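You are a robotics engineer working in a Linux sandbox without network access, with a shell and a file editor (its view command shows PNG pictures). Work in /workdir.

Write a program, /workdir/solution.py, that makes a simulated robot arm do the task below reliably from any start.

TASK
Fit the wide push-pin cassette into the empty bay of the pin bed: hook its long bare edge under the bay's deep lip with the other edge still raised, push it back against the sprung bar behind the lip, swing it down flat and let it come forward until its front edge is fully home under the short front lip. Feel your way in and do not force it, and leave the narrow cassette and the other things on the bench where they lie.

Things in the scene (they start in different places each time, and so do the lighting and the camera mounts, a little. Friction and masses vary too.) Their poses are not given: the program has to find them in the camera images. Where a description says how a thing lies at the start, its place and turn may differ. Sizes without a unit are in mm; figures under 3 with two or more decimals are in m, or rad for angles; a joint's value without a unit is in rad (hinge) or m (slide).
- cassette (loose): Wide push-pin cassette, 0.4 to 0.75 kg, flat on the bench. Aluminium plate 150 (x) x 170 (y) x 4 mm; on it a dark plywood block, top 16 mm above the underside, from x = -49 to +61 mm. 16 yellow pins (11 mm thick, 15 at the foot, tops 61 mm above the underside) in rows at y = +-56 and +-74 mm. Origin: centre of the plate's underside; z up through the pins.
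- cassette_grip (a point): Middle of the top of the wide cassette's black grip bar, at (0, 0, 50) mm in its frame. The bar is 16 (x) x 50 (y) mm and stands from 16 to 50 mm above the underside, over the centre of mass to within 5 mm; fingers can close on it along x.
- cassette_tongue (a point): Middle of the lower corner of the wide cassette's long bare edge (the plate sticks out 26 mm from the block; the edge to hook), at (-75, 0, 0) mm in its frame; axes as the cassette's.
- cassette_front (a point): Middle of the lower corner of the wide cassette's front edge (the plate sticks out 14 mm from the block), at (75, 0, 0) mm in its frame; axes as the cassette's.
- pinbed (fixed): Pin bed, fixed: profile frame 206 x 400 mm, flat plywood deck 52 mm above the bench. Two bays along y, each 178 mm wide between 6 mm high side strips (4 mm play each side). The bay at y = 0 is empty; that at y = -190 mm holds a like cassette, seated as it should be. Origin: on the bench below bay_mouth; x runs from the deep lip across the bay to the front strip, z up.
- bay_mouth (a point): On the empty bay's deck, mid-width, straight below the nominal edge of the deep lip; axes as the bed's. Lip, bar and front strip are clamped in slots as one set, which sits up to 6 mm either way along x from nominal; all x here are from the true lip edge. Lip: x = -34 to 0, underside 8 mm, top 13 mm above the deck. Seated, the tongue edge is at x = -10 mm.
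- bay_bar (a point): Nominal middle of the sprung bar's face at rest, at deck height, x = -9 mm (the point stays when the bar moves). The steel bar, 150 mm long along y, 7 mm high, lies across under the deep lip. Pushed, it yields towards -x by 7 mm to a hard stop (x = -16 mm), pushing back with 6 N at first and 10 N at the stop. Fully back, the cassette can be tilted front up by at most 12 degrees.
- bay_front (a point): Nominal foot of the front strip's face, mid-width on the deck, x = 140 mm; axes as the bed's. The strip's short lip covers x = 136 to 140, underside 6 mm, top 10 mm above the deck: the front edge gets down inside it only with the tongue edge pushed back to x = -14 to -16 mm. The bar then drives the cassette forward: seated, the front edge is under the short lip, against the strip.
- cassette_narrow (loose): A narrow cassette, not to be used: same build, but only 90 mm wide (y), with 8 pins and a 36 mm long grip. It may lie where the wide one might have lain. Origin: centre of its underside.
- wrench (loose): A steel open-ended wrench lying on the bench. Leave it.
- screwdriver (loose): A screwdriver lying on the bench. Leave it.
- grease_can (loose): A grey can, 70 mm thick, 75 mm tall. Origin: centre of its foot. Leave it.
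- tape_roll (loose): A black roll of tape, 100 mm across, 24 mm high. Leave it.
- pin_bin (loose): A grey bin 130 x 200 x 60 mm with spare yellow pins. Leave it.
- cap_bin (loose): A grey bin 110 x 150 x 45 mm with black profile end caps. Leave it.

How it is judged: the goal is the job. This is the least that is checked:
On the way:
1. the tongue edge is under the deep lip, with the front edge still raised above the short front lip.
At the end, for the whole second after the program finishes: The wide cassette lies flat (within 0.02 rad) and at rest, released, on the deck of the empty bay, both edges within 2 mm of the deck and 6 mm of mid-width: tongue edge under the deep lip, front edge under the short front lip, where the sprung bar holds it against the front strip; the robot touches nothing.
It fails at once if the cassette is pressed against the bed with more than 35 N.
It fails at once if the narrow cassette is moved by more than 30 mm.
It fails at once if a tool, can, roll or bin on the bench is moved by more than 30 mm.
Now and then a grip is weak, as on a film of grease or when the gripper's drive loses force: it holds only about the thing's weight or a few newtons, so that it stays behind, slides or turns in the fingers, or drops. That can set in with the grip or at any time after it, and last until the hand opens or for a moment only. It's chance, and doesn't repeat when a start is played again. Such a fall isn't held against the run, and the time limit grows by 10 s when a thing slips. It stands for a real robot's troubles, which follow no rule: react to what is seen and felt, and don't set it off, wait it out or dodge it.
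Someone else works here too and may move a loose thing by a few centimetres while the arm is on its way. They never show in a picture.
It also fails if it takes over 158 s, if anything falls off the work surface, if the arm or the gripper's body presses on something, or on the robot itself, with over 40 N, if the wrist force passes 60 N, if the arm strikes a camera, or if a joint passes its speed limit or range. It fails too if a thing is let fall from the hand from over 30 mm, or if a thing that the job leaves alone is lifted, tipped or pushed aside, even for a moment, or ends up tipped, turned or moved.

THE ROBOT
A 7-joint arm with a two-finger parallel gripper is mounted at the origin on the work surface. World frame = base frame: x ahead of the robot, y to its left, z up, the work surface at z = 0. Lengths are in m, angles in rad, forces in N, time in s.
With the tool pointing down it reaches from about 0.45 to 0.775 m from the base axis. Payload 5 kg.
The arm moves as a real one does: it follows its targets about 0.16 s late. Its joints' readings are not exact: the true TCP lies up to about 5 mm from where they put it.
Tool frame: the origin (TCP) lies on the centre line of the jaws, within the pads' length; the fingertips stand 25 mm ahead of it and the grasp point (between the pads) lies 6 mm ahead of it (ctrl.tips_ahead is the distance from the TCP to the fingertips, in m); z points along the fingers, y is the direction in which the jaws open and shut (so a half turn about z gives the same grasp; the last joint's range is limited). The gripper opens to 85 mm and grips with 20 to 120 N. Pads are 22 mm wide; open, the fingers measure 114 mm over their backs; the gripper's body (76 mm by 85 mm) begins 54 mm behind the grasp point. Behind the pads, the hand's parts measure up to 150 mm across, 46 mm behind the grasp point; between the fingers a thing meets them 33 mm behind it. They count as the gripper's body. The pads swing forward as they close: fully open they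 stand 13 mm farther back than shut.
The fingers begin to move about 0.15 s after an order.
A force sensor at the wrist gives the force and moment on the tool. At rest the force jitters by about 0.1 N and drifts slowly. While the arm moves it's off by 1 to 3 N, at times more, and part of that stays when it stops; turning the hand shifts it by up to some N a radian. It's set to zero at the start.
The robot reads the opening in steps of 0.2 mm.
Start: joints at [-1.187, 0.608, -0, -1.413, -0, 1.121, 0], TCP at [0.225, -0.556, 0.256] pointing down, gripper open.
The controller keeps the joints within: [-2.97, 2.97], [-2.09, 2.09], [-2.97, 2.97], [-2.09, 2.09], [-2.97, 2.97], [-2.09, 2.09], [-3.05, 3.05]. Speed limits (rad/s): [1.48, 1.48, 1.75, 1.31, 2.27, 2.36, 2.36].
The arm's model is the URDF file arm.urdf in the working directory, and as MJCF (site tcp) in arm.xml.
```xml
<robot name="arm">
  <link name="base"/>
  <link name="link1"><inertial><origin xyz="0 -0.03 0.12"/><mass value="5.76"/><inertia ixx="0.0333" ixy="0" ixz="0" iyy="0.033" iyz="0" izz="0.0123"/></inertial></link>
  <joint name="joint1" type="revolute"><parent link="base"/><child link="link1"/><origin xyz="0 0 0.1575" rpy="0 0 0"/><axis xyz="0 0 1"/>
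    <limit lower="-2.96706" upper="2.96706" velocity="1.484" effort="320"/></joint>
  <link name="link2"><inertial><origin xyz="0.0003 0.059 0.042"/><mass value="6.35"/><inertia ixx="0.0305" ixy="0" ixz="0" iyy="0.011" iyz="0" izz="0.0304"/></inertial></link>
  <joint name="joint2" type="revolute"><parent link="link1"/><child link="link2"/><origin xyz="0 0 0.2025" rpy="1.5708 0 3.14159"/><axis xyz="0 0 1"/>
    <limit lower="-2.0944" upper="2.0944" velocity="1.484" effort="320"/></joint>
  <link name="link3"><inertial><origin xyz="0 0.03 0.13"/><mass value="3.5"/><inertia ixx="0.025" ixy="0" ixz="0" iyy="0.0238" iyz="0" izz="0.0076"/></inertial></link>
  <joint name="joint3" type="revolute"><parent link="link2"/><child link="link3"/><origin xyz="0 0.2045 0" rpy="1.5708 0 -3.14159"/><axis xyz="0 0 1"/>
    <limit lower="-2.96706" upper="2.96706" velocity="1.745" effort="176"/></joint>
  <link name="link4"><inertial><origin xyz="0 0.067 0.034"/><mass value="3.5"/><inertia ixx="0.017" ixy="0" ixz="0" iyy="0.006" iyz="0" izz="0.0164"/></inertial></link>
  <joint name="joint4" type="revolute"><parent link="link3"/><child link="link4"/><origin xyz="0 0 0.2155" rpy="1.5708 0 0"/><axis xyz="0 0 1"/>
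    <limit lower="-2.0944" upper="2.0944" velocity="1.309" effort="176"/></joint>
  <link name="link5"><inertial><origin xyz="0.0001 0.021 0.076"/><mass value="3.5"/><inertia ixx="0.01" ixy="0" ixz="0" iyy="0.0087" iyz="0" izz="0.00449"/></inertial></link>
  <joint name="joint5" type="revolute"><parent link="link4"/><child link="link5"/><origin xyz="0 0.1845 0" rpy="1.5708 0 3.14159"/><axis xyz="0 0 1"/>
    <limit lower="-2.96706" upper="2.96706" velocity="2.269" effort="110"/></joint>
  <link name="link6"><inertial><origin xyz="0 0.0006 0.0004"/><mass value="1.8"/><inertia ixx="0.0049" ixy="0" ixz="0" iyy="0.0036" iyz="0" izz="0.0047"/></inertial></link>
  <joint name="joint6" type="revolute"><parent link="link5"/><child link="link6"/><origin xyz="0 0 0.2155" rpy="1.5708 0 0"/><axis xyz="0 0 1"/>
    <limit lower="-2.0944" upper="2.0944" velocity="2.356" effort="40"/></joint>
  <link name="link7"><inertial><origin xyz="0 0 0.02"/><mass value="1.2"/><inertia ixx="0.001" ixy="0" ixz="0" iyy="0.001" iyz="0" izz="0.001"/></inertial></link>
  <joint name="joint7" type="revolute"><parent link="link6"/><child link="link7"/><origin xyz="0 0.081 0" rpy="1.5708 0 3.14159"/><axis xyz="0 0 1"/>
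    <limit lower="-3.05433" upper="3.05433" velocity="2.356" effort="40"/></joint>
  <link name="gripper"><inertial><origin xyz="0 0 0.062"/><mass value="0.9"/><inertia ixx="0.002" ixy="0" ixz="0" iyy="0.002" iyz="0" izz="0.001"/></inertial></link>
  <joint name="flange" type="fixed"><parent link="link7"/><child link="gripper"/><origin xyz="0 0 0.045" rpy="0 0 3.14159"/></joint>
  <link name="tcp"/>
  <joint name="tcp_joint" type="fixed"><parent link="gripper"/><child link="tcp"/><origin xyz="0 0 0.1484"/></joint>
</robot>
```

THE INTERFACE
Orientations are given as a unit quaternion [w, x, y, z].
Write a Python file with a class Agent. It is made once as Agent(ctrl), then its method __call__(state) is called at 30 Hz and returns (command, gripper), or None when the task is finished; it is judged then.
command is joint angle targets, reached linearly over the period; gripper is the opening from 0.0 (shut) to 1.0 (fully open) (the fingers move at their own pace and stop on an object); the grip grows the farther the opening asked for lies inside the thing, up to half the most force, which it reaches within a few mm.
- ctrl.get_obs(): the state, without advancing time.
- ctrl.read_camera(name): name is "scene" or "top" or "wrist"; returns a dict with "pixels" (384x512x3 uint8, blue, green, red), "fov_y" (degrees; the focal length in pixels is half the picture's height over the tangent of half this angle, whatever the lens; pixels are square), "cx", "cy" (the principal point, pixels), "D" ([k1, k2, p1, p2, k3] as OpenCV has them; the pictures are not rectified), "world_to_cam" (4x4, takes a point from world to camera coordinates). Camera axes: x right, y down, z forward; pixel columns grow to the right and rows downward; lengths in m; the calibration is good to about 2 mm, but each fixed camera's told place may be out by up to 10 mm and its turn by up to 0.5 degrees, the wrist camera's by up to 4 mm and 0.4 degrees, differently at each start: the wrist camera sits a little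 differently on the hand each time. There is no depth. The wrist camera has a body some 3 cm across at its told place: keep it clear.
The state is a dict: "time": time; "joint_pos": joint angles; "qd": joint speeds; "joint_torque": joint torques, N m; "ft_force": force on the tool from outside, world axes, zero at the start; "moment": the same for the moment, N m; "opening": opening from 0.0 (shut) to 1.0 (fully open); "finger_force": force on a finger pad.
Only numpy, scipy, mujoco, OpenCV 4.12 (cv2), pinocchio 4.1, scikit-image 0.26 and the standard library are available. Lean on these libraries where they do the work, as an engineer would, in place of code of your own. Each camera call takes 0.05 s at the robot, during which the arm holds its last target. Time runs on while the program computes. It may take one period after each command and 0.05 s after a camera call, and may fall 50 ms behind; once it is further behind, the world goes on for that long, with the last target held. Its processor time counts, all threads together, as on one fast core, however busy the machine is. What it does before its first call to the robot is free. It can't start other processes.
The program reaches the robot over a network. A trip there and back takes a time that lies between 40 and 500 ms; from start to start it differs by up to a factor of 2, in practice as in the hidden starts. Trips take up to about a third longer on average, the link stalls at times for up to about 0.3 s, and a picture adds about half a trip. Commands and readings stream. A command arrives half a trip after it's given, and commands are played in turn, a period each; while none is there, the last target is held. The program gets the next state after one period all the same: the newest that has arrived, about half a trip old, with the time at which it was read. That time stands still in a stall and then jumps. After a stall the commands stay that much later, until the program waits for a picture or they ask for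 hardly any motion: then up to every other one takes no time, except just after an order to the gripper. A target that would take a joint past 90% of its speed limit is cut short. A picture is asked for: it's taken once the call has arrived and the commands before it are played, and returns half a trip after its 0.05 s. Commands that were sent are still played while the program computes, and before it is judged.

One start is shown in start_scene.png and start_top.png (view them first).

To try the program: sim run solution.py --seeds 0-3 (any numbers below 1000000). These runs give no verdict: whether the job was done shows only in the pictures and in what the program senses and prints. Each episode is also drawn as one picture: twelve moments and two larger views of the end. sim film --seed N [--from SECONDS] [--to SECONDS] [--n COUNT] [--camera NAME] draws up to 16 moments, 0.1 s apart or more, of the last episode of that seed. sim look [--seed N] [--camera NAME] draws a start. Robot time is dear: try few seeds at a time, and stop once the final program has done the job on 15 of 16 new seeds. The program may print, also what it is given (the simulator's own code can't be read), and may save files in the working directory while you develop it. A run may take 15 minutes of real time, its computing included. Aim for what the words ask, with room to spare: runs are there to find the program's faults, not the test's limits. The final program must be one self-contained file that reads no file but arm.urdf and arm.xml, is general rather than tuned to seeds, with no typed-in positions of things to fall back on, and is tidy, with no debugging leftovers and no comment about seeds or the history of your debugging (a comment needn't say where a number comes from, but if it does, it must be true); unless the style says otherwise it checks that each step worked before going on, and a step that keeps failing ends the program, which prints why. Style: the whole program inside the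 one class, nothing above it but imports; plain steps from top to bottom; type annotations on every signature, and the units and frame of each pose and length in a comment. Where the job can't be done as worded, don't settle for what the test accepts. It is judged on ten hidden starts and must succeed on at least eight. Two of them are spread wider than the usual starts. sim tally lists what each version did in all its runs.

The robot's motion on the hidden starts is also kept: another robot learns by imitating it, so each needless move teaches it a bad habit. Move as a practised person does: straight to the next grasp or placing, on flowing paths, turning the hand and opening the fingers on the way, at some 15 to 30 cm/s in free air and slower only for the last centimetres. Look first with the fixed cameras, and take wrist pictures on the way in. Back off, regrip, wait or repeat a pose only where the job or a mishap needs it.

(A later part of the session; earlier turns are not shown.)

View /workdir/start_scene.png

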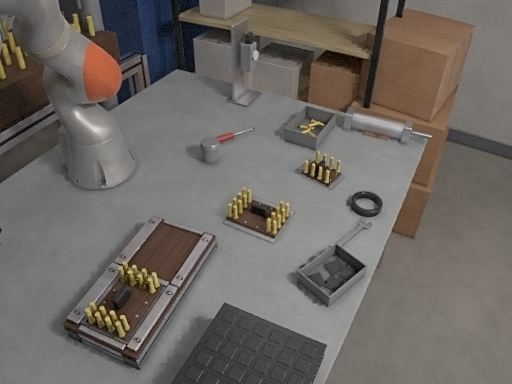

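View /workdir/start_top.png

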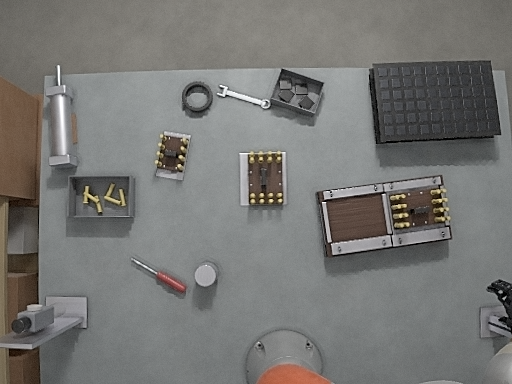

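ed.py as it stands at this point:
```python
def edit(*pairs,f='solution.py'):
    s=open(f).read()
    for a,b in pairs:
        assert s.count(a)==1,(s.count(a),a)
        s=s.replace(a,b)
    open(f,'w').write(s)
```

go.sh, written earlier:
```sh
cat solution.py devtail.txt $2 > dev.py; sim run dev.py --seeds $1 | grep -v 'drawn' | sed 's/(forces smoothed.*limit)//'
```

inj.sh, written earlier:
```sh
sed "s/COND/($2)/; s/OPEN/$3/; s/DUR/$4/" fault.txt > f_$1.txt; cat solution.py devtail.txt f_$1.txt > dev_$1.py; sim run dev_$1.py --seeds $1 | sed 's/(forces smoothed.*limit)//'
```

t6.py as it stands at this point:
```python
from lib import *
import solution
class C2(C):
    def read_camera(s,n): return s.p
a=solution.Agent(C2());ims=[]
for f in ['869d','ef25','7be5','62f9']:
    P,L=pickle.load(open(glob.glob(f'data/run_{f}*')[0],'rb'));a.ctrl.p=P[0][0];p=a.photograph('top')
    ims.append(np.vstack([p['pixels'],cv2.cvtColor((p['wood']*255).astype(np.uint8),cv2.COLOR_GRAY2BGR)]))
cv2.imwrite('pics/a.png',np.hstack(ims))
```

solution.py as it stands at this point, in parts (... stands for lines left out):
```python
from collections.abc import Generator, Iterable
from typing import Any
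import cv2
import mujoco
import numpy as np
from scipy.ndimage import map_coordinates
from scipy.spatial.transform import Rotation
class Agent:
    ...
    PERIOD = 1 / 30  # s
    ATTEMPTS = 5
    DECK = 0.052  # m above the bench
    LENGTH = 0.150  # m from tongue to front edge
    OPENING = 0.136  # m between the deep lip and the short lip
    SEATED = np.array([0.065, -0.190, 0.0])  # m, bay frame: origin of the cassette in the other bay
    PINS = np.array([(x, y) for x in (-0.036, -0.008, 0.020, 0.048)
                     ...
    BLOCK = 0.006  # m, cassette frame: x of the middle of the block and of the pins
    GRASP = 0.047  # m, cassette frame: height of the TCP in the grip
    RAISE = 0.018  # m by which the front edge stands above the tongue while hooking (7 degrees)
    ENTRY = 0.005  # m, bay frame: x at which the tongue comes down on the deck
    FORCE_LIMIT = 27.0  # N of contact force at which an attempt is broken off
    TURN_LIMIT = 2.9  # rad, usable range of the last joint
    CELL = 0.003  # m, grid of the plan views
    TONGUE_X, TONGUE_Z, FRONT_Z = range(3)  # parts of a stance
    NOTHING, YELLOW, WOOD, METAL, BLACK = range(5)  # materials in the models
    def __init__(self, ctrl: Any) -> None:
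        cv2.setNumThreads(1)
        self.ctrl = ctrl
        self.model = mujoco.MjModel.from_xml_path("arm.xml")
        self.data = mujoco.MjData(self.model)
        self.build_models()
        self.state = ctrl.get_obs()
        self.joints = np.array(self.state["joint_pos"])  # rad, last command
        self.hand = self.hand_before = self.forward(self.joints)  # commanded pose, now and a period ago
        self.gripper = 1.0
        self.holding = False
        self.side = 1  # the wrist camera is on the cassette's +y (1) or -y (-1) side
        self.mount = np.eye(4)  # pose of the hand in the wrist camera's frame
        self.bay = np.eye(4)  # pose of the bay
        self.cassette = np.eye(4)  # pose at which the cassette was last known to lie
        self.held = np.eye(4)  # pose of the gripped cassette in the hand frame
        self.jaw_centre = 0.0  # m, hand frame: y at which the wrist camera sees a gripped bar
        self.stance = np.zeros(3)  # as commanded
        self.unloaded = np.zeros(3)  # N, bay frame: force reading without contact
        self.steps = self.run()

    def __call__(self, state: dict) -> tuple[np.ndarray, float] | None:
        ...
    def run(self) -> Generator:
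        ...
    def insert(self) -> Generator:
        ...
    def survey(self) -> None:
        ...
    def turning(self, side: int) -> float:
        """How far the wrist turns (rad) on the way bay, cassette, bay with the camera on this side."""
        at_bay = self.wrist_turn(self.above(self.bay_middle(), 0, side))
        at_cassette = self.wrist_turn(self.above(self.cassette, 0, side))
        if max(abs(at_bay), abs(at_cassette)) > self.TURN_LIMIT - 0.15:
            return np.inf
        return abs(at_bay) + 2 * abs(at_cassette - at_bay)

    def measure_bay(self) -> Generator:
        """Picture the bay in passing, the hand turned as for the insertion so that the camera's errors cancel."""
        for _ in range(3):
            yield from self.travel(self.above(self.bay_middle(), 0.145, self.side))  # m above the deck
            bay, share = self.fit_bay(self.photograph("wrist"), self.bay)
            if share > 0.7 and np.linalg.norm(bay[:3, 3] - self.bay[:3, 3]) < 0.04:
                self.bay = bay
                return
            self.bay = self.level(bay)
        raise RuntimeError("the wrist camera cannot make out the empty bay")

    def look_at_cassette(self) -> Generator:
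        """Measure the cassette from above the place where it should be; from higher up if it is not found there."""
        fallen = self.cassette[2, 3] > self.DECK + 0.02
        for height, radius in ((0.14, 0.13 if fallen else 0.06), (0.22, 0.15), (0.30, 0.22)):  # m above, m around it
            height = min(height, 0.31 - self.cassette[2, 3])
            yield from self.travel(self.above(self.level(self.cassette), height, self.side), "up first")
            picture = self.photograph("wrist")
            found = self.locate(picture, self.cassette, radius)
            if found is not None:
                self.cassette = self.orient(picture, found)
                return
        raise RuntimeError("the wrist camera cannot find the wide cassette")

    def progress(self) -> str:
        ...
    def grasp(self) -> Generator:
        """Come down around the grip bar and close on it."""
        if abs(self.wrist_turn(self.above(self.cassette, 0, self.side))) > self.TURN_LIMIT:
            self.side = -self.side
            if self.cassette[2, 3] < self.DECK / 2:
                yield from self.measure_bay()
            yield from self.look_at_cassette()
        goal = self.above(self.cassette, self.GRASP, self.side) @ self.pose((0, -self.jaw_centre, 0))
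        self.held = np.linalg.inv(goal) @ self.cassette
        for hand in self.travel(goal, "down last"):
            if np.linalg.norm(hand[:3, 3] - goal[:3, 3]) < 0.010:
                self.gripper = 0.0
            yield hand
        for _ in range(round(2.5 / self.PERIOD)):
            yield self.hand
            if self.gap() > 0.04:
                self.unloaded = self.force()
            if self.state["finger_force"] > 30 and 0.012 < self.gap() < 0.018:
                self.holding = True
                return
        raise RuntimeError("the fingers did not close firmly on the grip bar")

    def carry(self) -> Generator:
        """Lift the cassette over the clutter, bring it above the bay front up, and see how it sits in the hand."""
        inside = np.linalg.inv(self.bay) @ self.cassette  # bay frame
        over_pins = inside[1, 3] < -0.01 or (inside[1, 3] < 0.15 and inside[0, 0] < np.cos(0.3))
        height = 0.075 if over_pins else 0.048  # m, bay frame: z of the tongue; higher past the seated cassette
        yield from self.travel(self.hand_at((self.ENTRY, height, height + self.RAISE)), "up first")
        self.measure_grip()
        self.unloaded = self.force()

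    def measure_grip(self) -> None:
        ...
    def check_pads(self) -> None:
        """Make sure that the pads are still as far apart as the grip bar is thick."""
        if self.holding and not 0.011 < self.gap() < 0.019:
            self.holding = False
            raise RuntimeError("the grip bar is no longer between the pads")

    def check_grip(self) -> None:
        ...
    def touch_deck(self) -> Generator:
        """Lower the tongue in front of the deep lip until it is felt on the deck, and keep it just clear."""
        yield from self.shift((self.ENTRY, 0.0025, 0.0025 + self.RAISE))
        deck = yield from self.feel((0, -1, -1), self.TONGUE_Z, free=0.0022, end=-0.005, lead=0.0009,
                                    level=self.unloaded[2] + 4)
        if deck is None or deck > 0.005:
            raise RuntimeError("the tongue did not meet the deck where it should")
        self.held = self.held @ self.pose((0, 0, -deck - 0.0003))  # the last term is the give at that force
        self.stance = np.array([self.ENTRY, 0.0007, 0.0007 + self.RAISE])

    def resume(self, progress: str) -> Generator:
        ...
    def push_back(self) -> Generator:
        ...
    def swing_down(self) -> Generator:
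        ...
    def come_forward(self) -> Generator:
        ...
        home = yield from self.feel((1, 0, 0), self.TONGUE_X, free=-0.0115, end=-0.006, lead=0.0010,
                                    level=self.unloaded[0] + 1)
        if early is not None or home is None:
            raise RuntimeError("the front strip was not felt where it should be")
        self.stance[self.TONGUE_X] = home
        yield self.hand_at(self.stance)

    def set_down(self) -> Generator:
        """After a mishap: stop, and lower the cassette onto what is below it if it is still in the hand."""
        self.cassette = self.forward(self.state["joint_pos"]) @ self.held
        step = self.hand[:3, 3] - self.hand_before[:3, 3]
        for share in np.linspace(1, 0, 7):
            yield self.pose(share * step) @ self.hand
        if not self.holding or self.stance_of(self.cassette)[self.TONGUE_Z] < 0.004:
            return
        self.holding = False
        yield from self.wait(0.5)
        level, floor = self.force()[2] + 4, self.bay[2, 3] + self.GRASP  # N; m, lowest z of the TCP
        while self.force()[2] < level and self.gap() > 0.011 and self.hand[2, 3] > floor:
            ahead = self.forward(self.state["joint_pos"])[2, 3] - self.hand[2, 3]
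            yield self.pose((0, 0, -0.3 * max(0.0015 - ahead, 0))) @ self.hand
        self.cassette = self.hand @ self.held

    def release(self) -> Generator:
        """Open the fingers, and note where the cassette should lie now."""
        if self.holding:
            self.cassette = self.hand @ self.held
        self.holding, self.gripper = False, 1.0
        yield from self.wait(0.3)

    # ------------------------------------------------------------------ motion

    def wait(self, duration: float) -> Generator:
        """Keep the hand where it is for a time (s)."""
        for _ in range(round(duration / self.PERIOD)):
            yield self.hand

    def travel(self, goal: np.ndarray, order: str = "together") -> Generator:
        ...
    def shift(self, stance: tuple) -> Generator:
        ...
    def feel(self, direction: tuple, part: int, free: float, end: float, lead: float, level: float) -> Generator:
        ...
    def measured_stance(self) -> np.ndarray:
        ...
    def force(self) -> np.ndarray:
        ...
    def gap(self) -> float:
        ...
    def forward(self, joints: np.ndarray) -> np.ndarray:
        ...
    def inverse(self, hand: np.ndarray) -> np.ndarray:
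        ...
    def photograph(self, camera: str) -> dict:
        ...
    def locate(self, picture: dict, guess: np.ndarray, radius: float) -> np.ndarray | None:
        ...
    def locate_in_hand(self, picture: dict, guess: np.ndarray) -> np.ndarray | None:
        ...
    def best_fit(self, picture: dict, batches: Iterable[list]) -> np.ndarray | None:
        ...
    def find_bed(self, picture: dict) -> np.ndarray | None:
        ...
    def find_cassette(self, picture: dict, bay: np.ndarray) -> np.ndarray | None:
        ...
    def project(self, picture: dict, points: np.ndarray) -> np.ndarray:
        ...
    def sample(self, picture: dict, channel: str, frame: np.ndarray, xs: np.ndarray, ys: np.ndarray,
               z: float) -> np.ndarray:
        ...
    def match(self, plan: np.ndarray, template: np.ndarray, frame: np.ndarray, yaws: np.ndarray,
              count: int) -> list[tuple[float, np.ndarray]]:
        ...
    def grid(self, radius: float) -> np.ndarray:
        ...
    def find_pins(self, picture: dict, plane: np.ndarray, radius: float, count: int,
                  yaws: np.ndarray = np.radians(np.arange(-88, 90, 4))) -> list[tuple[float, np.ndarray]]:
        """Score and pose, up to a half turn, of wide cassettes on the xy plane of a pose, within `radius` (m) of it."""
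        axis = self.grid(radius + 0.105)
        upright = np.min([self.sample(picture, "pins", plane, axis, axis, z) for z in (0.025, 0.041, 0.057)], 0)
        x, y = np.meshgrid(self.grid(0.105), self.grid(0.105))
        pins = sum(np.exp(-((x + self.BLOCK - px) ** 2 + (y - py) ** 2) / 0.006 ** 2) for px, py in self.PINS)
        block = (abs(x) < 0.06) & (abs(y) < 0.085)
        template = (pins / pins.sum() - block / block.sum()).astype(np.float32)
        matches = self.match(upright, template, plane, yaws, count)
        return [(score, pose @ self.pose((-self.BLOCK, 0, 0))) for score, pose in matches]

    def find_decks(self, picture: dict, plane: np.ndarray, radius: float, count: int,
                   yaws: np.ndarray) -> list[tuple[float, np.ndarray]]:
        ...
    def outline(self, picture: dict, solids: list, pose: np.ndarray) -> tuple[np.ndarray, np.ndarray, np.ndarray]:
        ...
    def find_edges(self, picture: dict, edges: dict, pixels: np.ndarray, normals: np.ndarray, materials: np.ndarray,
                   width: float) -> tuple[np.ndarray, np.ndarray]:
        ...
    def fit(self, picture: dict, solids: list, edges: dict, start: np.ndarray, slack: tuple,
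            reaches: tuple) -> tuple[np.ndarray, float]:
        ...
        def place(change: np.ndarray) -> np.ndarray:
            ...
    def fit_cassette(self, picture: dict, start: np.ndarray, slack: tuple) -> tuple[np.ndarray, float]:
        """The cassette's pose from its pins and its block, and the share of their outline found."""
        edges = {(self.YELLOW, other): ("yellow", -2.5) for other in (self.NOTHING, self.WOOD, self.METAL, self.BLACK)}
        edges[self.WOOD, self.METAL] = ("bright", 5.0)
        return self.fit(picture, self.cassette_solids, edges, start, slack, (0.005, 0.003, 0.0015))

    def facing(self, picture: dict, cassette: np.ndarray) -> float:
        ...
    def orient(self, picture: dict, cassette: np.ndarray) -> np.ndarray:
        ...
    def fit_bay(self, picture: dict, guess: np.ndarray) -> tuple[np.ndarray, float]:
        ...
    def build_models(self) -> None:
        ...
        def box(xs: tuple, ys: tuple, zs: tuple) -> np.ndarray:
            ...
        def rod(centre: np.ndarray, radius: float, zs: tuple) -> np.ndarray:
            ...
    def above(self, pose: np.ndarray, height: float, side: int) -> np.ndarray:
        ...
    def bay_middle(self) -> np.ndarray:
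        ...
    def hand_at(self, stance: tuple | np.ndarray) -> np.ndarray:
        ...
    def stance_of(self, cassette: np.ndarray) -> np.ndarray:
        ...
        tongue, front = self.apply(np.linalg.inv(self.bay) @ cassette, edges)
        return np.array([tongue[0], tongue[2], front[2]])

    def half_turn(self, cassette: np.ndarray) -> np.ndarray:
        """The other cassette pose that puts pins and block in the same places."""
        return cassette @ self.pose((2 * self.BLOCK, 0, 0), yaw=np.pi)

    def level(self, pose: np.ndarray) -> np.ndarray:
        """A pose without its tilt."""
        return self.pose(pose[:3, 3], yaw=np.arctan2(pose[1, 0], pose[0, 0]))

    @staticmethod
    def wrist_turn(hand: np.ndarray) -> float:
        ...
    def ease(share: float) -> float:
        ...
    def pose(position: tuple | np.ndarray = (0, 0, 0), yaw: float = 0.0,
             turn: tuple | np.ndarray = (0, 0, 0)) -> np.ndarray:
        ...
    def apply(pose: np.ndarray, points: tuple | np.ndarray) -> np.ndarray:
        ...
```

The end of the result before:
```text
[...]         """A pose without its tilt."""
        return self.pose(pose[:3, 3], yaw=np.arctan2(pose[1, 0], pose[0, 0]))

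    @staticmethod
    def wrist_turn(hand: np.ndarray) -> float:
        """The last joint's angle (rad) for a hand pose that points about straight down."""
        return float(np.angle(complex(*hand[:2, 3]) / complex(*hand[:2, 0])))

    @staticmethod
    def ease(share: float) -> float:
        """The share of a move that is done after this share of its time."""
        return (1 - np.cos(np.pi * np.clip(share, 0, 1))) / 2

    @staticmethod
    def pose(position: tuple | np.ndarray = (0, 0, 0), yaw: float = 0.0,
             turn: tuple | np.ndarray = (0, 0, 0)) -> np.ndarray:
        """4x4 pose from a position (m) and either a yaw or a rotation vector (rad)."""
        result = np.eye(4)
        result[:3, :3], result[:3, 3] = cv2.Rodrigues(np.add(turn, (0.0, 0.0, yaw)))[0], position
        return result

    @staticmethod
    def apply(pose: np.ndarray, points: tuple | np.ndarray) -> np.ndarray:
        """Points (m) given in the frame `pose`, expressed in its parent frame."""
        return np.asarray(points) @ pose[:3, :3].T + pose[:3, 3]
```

```bash
cd /workdir; python - <<'E'
from ed import edit
s=open('solution.py').read()
def between(a,b): return s[s.index(a):s.index(b)]
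edit(
(between('    def set_down(','    # ------------------------------------------------------------------ motion'),'''    def set_down(self) -> Generator:
        """After a mishap: stop, and lower the cassette onto what is below it if it still hangs in the hand."""
        self.holding = False
        self.cassette = self.forward(self.state["joint_pos"]) @ self.held
        step = self.hand[:3, 3] - self.hand_before[:3, 3]  # m per period
        for share in np.linspace(1, 0, 7):
            yield self.pose(share * step) @ self.hand
        if not self.lifted or self.gap() < self.EMPTY:
            return
        yield from self.wait(0.5)
        level = min(self.force()[2], self.unloaded[2]) + 4  # N
        while self.force()[2] < level and self.gap() > self.EMPTY and self.hand[2, 3] > self.GRASP:
            ahead = self.forward(self.state["joint_pos"])[2, 3] - self.hand[2, 3]  # m, the command's lead
            yield self.pose((0, 0, -0.3 * max(0.0018 - ahead, 0))) @ self.hand
            self.cassette = self.hand @ self.held

    def release(self) -> Generator:
        """Open the fingers, and note where the cassette should lie now."""
        if self.holding:
            self.cassette = self.hand @ self.held
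        self.holding, self.lifted, self.gripper = False, False, 1.0
        yield from self.wait(0.3)

'''),
('''not 0.011 < self.gap() < 0.019:
            self.holding = False
''','''not self.EMPTY < self.gap() < 0.019:
'''),
('''    RAISE =''','''    EMPTY = 0.011  # m between the pads below which they cannot be holding the grip bar
    RAISE ='''),
('''        self.holding = False
        self.side''','''        self.holding = False  # the pads have closed on the grip bar
        self.lifted = False  # nothing but the hand supports the cassette
        self.side'''),
('''        yield from self.travel(self.hand_at((self.ENTRY, height''','''        self.lifted = True
        yield from self.travel(self.hand_at((self.ENTRY, height'''),
('''        self.held = self.held @ self.pose((0, 0, -deck''','''        self.lifted = False
        self.held = self.held @ self.pose((0, 0, -deck'''),
('round(2.5 / self.PERIOD)','round(2.0 / self.PERIOD)'),
('''        if max(abs(at_bay), abs(at_cassette)) > self.TURN_LIMIT - 0.15:
            return np.inf
        return abs(at_bay) + 2 * abs(at_cassette - at_bay)''','''        excess = max(abs(at_bay), abs(at_cassette)) - (self.TURN_LIMIT - 0.15)
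        return abs(at_bay) + 2 * abs(at_cassette - at_bay) + 200 * max(excess, 0)'''),
('"""How far the wrist turns (rad) on the way bay, cassette, bay with the camera on this side."""','"""The wrist\'s turning (rad) by bay, cassette and bay with the camera on this side; dear near its limit."""'),
('self.bay = self.level(bay)','self.bay = self.upright(bay)'),('self.level(self.cassette)','self.upright(self.cassette)'),('def level(','def upright('),
('upright = np.min(','columns = np.min('),('self.match(upright,','self.match(columns,'),
)
E
awk 'length>120{print FNR": "$0}' solution.py
Y="s.apply(np.linalg.inv(s.bay),s.hand[:3,3])[1]"
sh inj.sh 1 "s.tag=='carry' and $Y<0.36" 0.21 12 > o1 &
cat > blind.txt <<'E'

Base3=Agent
class Agent(Base3):
    once=False
    def locate_in_hand(s,p,g):
        if not s.once: s.once=True; return None
        return super().locate_in_hand(p,g)
E
sh go.sh 38 blind.txt; wait; cat o1; sed -n 295,400p solution.py
```

```text
seed 38: ran (54.76 s, 0.42 s of it while the program computed)
  peaks : {'wrist_N': 19.68, 'joint_speed': 0.76}; upsets: ['cassette was moved 34 mm at 6.8 s']
  printed:
    4.8 bay [492.63, -230.72, 52.36, 0.04, 0.0, 2.43] side -1
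    8.2 cas [570.27, 225.95, 1.43, 0.55, -0.38, -140.73] moved [  0.2 -46.9   1.6] loose [157.  -51.8 -50.7] 452.9 
    14.2 s: the cassette is not seen where the hand should hold it.
    35.2 cas [570.4, -228.11, 58.34, 0.12, -3.75, 2.21] moved [-1.4 -0.2 -2.4] loose [ 3.   1.1 10.9] -0.7 
    38.7 held change [-0.8, -0.13, -0.72, -0.06, -0.0, -0.0]
    41.6 touch_deck felt 0.01 [0.5 0.4 4.4]
    44.8 push_back felt -16.01 [13.8  1.1  1.6]
    48.8 swing_down felt -0.76 [8.2 1.3 7.7]
    50.9 come_forward felt -9.93 [0.4 1.  7.2]
    53.1 cas [557.42, -227.89, 53.15, 0.06, 0.44, 2.34] moved [-0.2  0.1  0.6] seated [-10.1   1.4   0.2] 0.1 
    The cassette is seated.
    data/run_262225ad.pkl shares [0.93, 0.0, 0.94, 0.92, 0.91, 0.87, 0.83] {'set_down': 6.9, 'touch_deck': 3.2, 'push_back': 12.9, 'swing_down': 19.7, 'come_forward': 16.3}
1 run
seed 1: ran (34.25 s, 0.56 s of it while the program computed)
  peaks : {'wrist_N': 16.67, 'joint_speed': 0.71}
  printed:
    5.0 bay [411.92, -108.47, 51.53, 0.05, -0.01, 9.95] side 1
    7.8 cas [480.25, 374.06, 0.02, -0.3, 0.05, -74.98] moved [  4.7 -17.9   0.2] loose [144. -52. -52.] 463.4 
    11.8 s: the grip bar is no longer between the pads.
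    14.4 cas [530.31, 261.72, 7.37, -4.81, 0.31, -59.18] moved [  -6.7   94.9 -100.9] loose [153.8 -44.2 -44.9] 344.1 
    19.8 held change [-2.36, 1.19, 0.43, -0.37, 0.0, 0.04]
    22.2 touch_deck felt 0.25 [0.7 1.8 4.3]
    24.7 push_back felt -15.52 [13.   2.1  2.3]
    29.0 swing_down felt -1.42 [8.1 1.5 9.9]
    30.8 come_forward felt -9.76 [ 0.5 -0.8  3.7]
    32.7 cas [476.07, -97.83, 52.5, -0.14, 0.21, 9.83] moved [-0.1 -0.6  1.1] seated [-10.    1.3   0.7] -0.6 
    The cassette is seated.
    data/run_ef25604c.pkl shares [0.94, 0.0, 0.95, 0.95, 0.08, 0.1, 0.1, 0.09, 0.94, 0.91, 0.9] {'set_down': 4.5, 'touch_deck': 4.3, 'push_back': 13.1, 'swing_down': 17.5, 'come_forward': 16.2}
seed 1 drawn, picture: /workdir/pics/film_43_1.png
1 run

    def release(self) -> Generator:
        """Open the fingers, and note where the cassette should lie now."""
        if self.holding:
            self.cassette = self.hand @ self.held
        self.holding, self.lifted, self.gripper = False, False, 1.0
        yield from self.wait(0.3)

    # ------------------------------------------------------------------ motion

    def wait(self, duration: float) -> Generator:
        """Keep the hand where it is for a time (s)."""
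        for _ in range(round(duration / self.PERIOD)):
            yield self.hand

    def travel(self, goal: np.ndarray, order: str = "together") -> Generator:
        """Move the hand to a pose on an arc about the base; "up first" and "down last" round a corner for clearance."""
        start = self.hand
        radius, bearing = np.hypot(*start[:2, 3]), np.arctan2(start[1, 3], start[0, 3])  # m, rad about the base
        goal_radius, goal_bearing = np.hypot(*goal[:2, 3]), np.arctan2(goal[1, 3], goal[0, 3])
        wrist = self.wrist_turn(goal) - self.wrist_turn(start)
        yaw = goal_bearing - bearing - wrist
        lean = Rotation.from_matrix((self.pose(yaw=yaw) @ start)[:3, :3].T @ goal[:3, :3]).as_rotvec()
        distance, rise = np.hypot(goal_radius - radius, radius * (goal_bearing - bearing)), goal[2, 3] - start[2, 3]
        across_time = max(0.4, distance / 0.2, np.sqrt(distance / 0.2), abs(wrist) / 1.15, np.linalg.norm(lean) / 0.4)
        rise_time = max(0.4, np.sqrt(abs(rise) / 0.12))
        across_delay = rise_delay = 0.0
        if order == "up first" and rise > 0.02:
            across_delay = 0.6 * rise_time
        elif order == "down last":
            rise_delay = max(0.0, across_time - 0.6 * rise_time)
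        else:
            across_time = rise_time = max(across_time, rise_time)
        for time in np.arange(0, max(across_delay + across_time, rise_delay + rise_time), self.PERIOD) + self.PERIOD:
            across, up = self.ease((time - across_delay) / across_time), self.ease((time - rise_delay) / rise_time)
            hand = self.pose(yaw=across * yaw) @ start @ self.pose(turn=across * lean)
            reach, angle = radius + across * (goal_radius - radius), bearing + across * (goal_bearing - bearing)
            hand[:3, 3] = reach * np.cos(angle), reach * np.sin(angle), start[2, 3] + up * rise
            yield hand

    def shift(self, stance: tuple) -> Generator:
        """Bring the held cassette to a stance."""
        self.stance = np.array(stance)
        yield from self.travel(self.hand_at(self.stance))

    def feel(self, direction: tuple, part: int, free: float, end: float, lead: float, level: float) -> Generator:
        """Move the stance along `direction` until the force against the move passes `level` (N, bay frame reading).

        Returns the measured value (m) of the stance's `part` at that moment, or None once it has passed `end`.
        Beyond `free`, the command stays within `lead` (m) of the measured stance, which bounds the force
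        however late the readings arrive.
        """
        sign, axis, step = direction[part], 0 if part == self.TONGUE_X else 2, 0.0
        while True:
            reached = self.measured_stance()[part]
            if np.linalg.norm(self.force() - self.unloaded) > self.FORCE_LIMIT:
                raise RuntimeError("the cassette is jamming")
            if sign * (level - self.force()[axis]) > 0:
                return reached
            if sign * (reached - end) > 0:
                return None
            room = max(sign * reached, sign * free) + lead - sign * self.stance[part]
            step = np.clip(0.2 * room, 0.0003 * self.PERIOD, min(step + 0.0001, 0.02 * self.PERIOD))
            self.stance = self.stance + step * np.array(direction)
            yield self.hand_at(self.stance)

    def measured_stance(self) -> np.ndarray:
        """The held cassette's stance according to the joint readings."""
        return self.stance_of(self.forward(self.state["joint_pos"]) @ self.held)

    def force(self) -> np.ndarray:
        """The wrist force reading (N, bay frame)."""
        return self.bay[:3, :3].T @ self.state["ft_force"]

    def gap(self) -> float:
        """The distance between the pads (m)."""
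        return 0.085 * self.state["opening"]

    def forward(self, joints: np.ndarray) -> np.ndarray:
        """The hand's pose at these joint angles (rad)."""
        self.data.qpos[:] = joints
        mujoco.mj_kinematics(self.model, self.data)
        hand = np.eye(4)
        hand[:3, :3], hand[:3, 3] = self.data.site_xmat[0].reshape(3, 3), self.data.site_xpos[0]
        return hand

    def inverse(self, hand: np.ndarray) -> np.ndarray:
        """Joint angles (rad) for a hand pose near the last one; the third joint stays put, keeping the elbow up."""
        joints, jacobian, used = self.joints.copy(), np.zeros((6, 7)), [0, 1, 3, 4, 5, 6]
        for _ in range(3):
            now = self.forward(joints)
            error = np.r_[hand[:3, 3] - now[:3, 3], Rotation.from_matrix(hand[:3, :3] @ now[:3, :3].T).as_rotvec()]
            mujoco.mj_comPos(self.model, self.data)
            mujoco.mj_jacSite(self.model, self.data, jacobian[:3], jacobian[3:], 0)
            moving = jacobian[:, used]
            joints[used] += np.linalg.solve(moving.T @ moving + 1e-5 * np.eye(6), moving.T @ error)
            joints = np.clip(joints, self.model.jnt_range[:, 0] + 0.02, self.model.jnt_range[:, 1] - 0.02)
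        return joints

    # ------------------------------------------------------------------ vision

    def photograph(self, camera: str) -> dict:
        """Take a picture and add its colour channels and a mask that leaves out the border and the fingers."""
        picture = dict(self.ctrl.read_camera(camera))
        blue, green, red = cv2.split(cv2.GaussianBlur(picture["pixels"].astype(np.float32), (0, 0), 0.6))
        pins = np.clip((green - blue - np.clip(np.median(green - blue), 0, 8) - 14) / 35, 0, 1)
```

```bash
cd /workdir; python - <<'E'
from ed import edit
edit(('''        Beyond `free`, the command stays within `lead` (m) of the measured stance, which bounds the force
        however late the readings arrive.
''','''        Beyond `free` (m), the command only creeps once it is `lead` (m) ahead of the measured stance, which keeps
        the force low although the readings arrive late.
'''),
('''        across_time = max(0.4, distance''','''        # Times in s, from mean speeds in m/s and rad/s.
        across_time = max(0.4, distance'''),
('''axis, step = direction[part], 0 if part == self.TONGUE_X else 2, 0.0''','''axis, step = direction[part], 0 if part == self.TONGUE_X else 2, 0.0  # step: m per period'''),
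('''        """The cassette's pose from its pins and its block, and the share of their outline found."""''','''        """The cassette's pose from its pins and block, and the share of their outline found; slack as in fit."""'''))
E
awk 'length>120' solution.py; sim run solution.py --seeds 100-115 | sed 's/(forces smoothed.*limit)//' | grep -v 'printed:' | tee final.log | grep -v drawn
```

```text
seed 100: ran (30.41 s, 0.37 s of it while the program computed)
  peaks : {'wrist_N': 19.75, 'joint_speed': 0.41}
    The cassette is seated.
seed 101: ran (30.98 s, 0.36 s of it while the program computed)
  peaks : {'wrist_N': 20.98, 'joint_speed': 0.73}
    The cassette is seated.
seed 102: ran (27.99 s, 0.38 s of it while the program computed)
  peaks : {'wrist_N': 19.52, 'joint_speed': 0.38}; upsets: ['cassette was moved 26 mm at 6.3 s']
    The cassette is seated.
seed 103: ran (27.35 s, 0.38 s of it while the program computed)
  peaks : {'wrist_N': 20.15, 'joint_speed': 0.49}; upsets: ['cassette was moved 18 mm at 6.5 s']
    The cassette is seated.
seed 104: ran (24.88 s, 0.38 s of it while the program computed)
  peaks : {'wrist_N': 18.08, 'joint_speed': 0.41}
    The cassette is seated.
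seed 105: ran (25.43 s, 0.36 s of it while the program computed)
  peaks : {'wrist_N': 17.76, 'joint_speed': 0.76}; upsets: ['cassette was moved 29 mm at 6.0 s']
    The cassette is seated.
seed 106: ran (29.57 s, 0.37 s of it while the program computed)
  peaks : {'wrist_N': 20.04, 'joint_speed': 0.75}
    The cassette is seated.
seed 107: ran (27.39 s, 0.34 s of it while the program computed)
  peaks : {'wrist_N': 21.08, 'joint_speed': 0.75}
    The cassette is seated.
seed 108: ran (23.22 s, 0.38 s of it while the program computed)
  peaks : {'wrist_N': 18.35, 'joint_speed': 0.39}; upsets: ['cassette was moved 27 mm at 4.8 s']
    The cassette is seated.
seed 109: ran (27.68 s, 0.35 s of it while the program computed)
  peaks : {'wrist_N': 19.93, 'joint_speed': 0.75}
    The cassette is seated.
seed 110: ran (25.75 s, 0.34 s of it while the program computed)
  peaks : {'wrist_N': 17.93, 'joint_speed': 0.67}
    The cassette is seated.
seed 111: ran (32.27 s, 0.36 s of it while the program computed)
  peaks : {'wrist_N': 19.47, 'joint_speed': 0.37}
    The cassette is seated.
seed 112: ran (25.94 s, 0.3 s of it while the program computed)
  peaks : {'wrist_N': 19.38, 'joint_speed': 0.77}
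    The cassette is seated.
seed 113: ran (27.74 s, 0.29 s of it while the program computed)
  peaks : {'wrist_N': 18.36, 'joint_speed': 0.56}
    The cassette is seated.
seed 114: ran (27.31 s, 0.36 s of it while the program computed)
  peaks : {'wrist_N': 18.57, 'joint_speed': 0.35}
    The cassette is seated.
seed 115: ran (27.02 s, 0.38 s of it while the program computed)
  peaks : {'wrist_N': 18.21, 'joint_speed': 0.69}
    The cassette is seated.
16 run
```

```bash
cd /workdir; python - <<'E'
import cv2,numpy as np,re
fs=re.findall(r'picture: (\S+)',open('final.log').read())
ims=[cv2.resize(cv2.imread(f)[675:1125,0:600][20:380,120:560],(495,405)) for f in fs]
cv2.imwrite('pics/a.png',np.vstack([np.hstack(ims[i:i+4]) for i in range(0,16,4)]))
E
sim film --seed 101 --from 8 --to 29 --n 16; sim tally | tail -8
```

View /workdir/pics/a.png

```text
picture: /workdir/pics/part_0_101.png
version 11, dev_33.py: 1 runs, on seeds 33; peak wrist force 18 N, highest fall 0 mm, largest shift of a thing to be left alone 0 mm
version 12, dev_34.py: 1 runs, on seeds 34; peak wrist force 17 N, highest fall 52 mm, largest shift of a thing to be left alone 0 mm
version 13, dev_36.py: 1 runs, on seeds 36; peak wrist force 19 N, highest fall 0 mm, largest shift of a thing to be left alone 0 mm
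version 14, dev_37.py: 1 runs, on seeds 37; peak wrist force 20 N, highest fall 26 mm, largest shift of a thing to be left alone 0 mm
version 15, dev_35.py: 1 runs, on seeds 35; peak wrist force 19 N, highest fall 42 mm, largest shift of a thing to be left alone 0 mm
version 16, dev_1.py: 1 runs, on seeds 1; peak wrist force 17 N, highest fall 43 mm, largest shift of a thing to be left alone 0 mm
version 17, dev.py: 1 runs, on seeds 38; peak wrist force 20 N, highest fall 0 mm, largest shift of a thing to be left alone 0 mm
version 18, solution.py as it stands: 16 runs, on seeds 100-115; peak wrist force 21 N, highest fall 0 mm, largest shift of a thing to be left alone 0 mm
```

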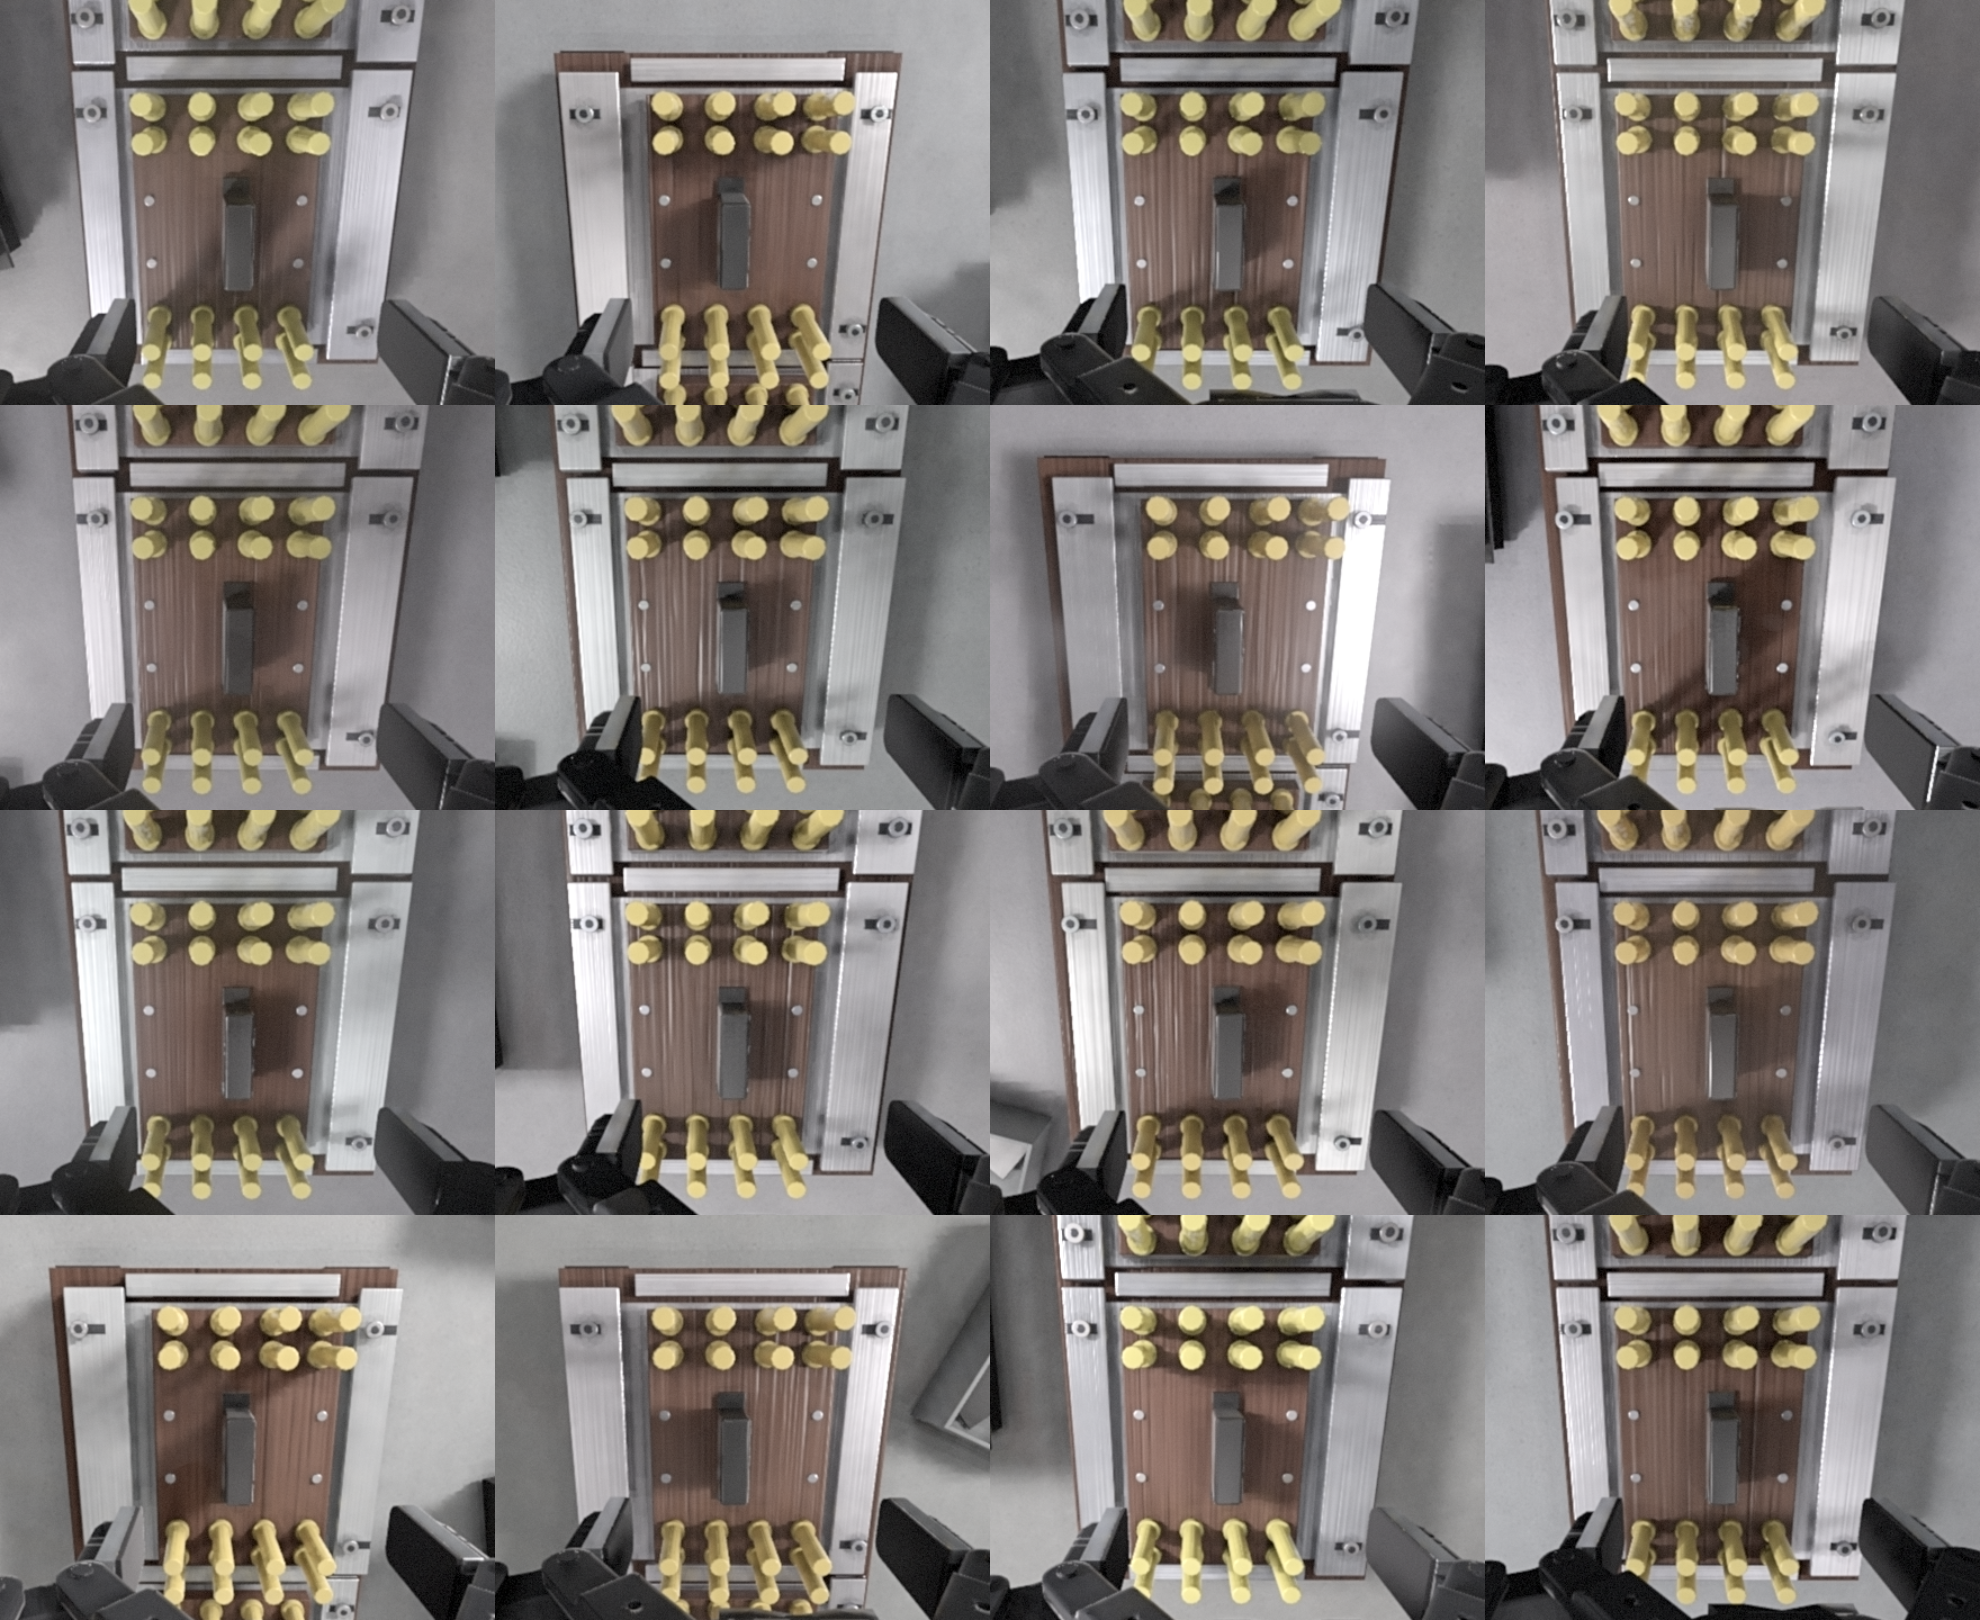

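View /workdir/pics/part_0_101.png

```bash
cd /workdir; sim tally; grep -n "dbg\|DBG\|seed\|pickle" solution.py; mkdir -p scratch; mv dev* f_*.txt o1 o3? t*.py lib.py vis.py exp.py ed.py probe.py scout.py *.txt *.sh final.log data scratch/ 2>/dev/null; ls
```

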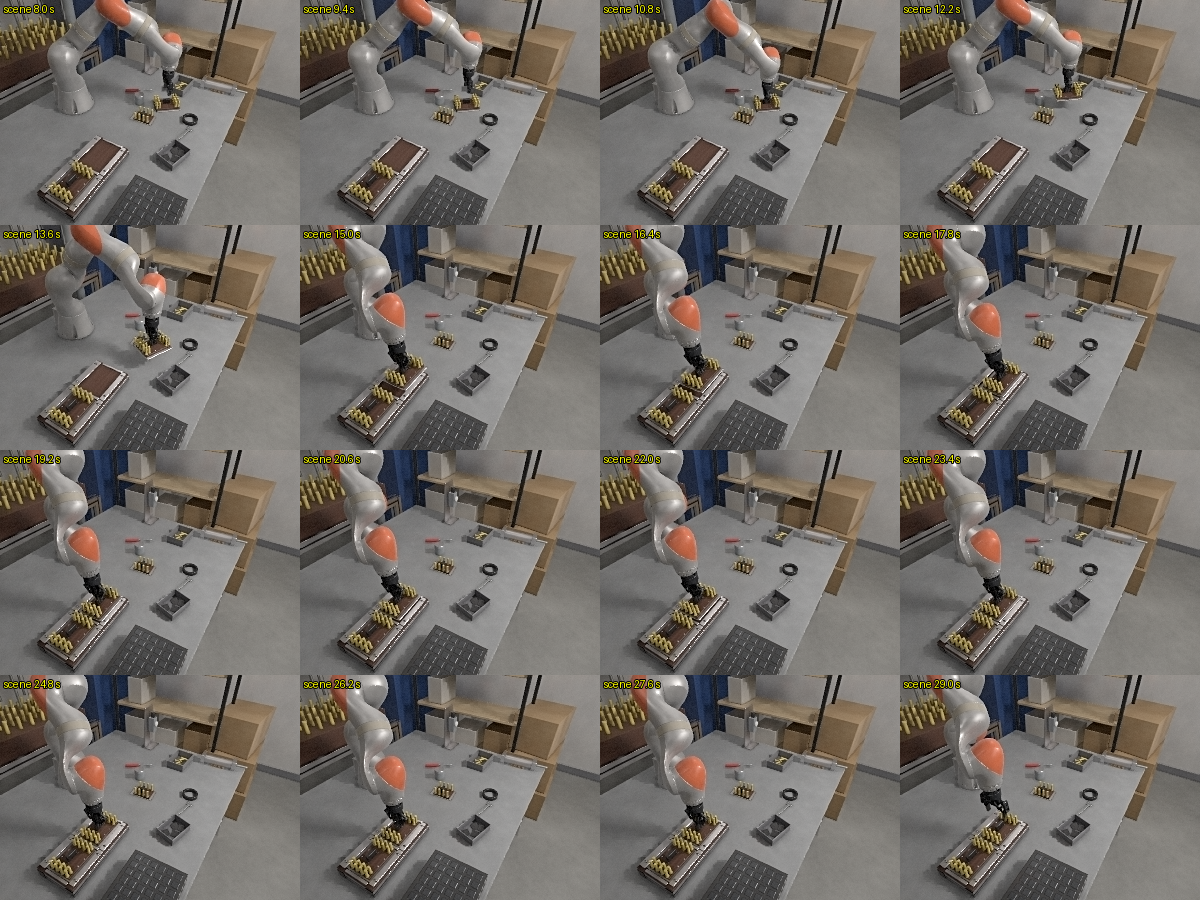

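```text
versions 1-6: 22 runs
version 7, dev.py: 12 runs, on seeds 12-23; peak wrist force 20 N, highest fall 0 mm, largest shift of a thing to be left alone 0 mm
version 8, dev_30.py: 1 runs, on seeds 30; peak wrist force 21 N, highest fall 25 mm, largest shift of a thing to be left alone 0 mm
version 9, dev_31.py: 1 runs, on seeds 31; peak wrist force 20 N, highest fall 22 mm, largest shift of a thing to be left alone 0 mm
version 10, dev_32.py: 1 runs, on seeds 32; peak wrist force 18 N, highest fall 0 mm, largest shift of a thing to be left alone 0 mm
version 11, dev_33.py: 1 runs, on seeds 33; peak wrist force 18 N, highest fall 0 mm, largest shift of a thing to be left alone 0 mm
version 12, dev_34.py: 1 runs, on seeds 34; peak wrist force 17 N, highest fall 52 mm, largest shift of a thing to be left alone 0 mm
version 13, dev_36.py: 1 runs, on seeds 36; peak wrist force 19 N, highest fall 0 mm, largest shift of a thing to be left alone 0 mm
version 14, dev_37.py: 1 runs, on seeds 37; peak wrist force 20 N, highest fall 26 mm, largest shift of a thing to be left alone 0 mm
version 15, dev_35.py: 1 runs, on seeds 35; peak wrist force 19 N, highest fall 42 mm, largest shift of a thing to be left alone 0 mm
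version 16, dev_1.py: 1 runs, on seeds 1; peak wrist force 17 N, highest fall 43 mm, largest shift of a thing to be left alone 0 mm
version 17, dev.py: 1 runs, on seeds 38; peak wrist force 20 N, highest fall 0 mm, largest shift of a thing to be left alone 0 mm
version 18, solution.py as it stands: 16 runs, on seeds 100-115; peak wrist force 21 N, highest fall 0 mm, largest shift of a thing to be left alone 0 mm
arm.urdf
arm.xml
pics
scratch
solution.py
start_scene.png
start_top.png
```

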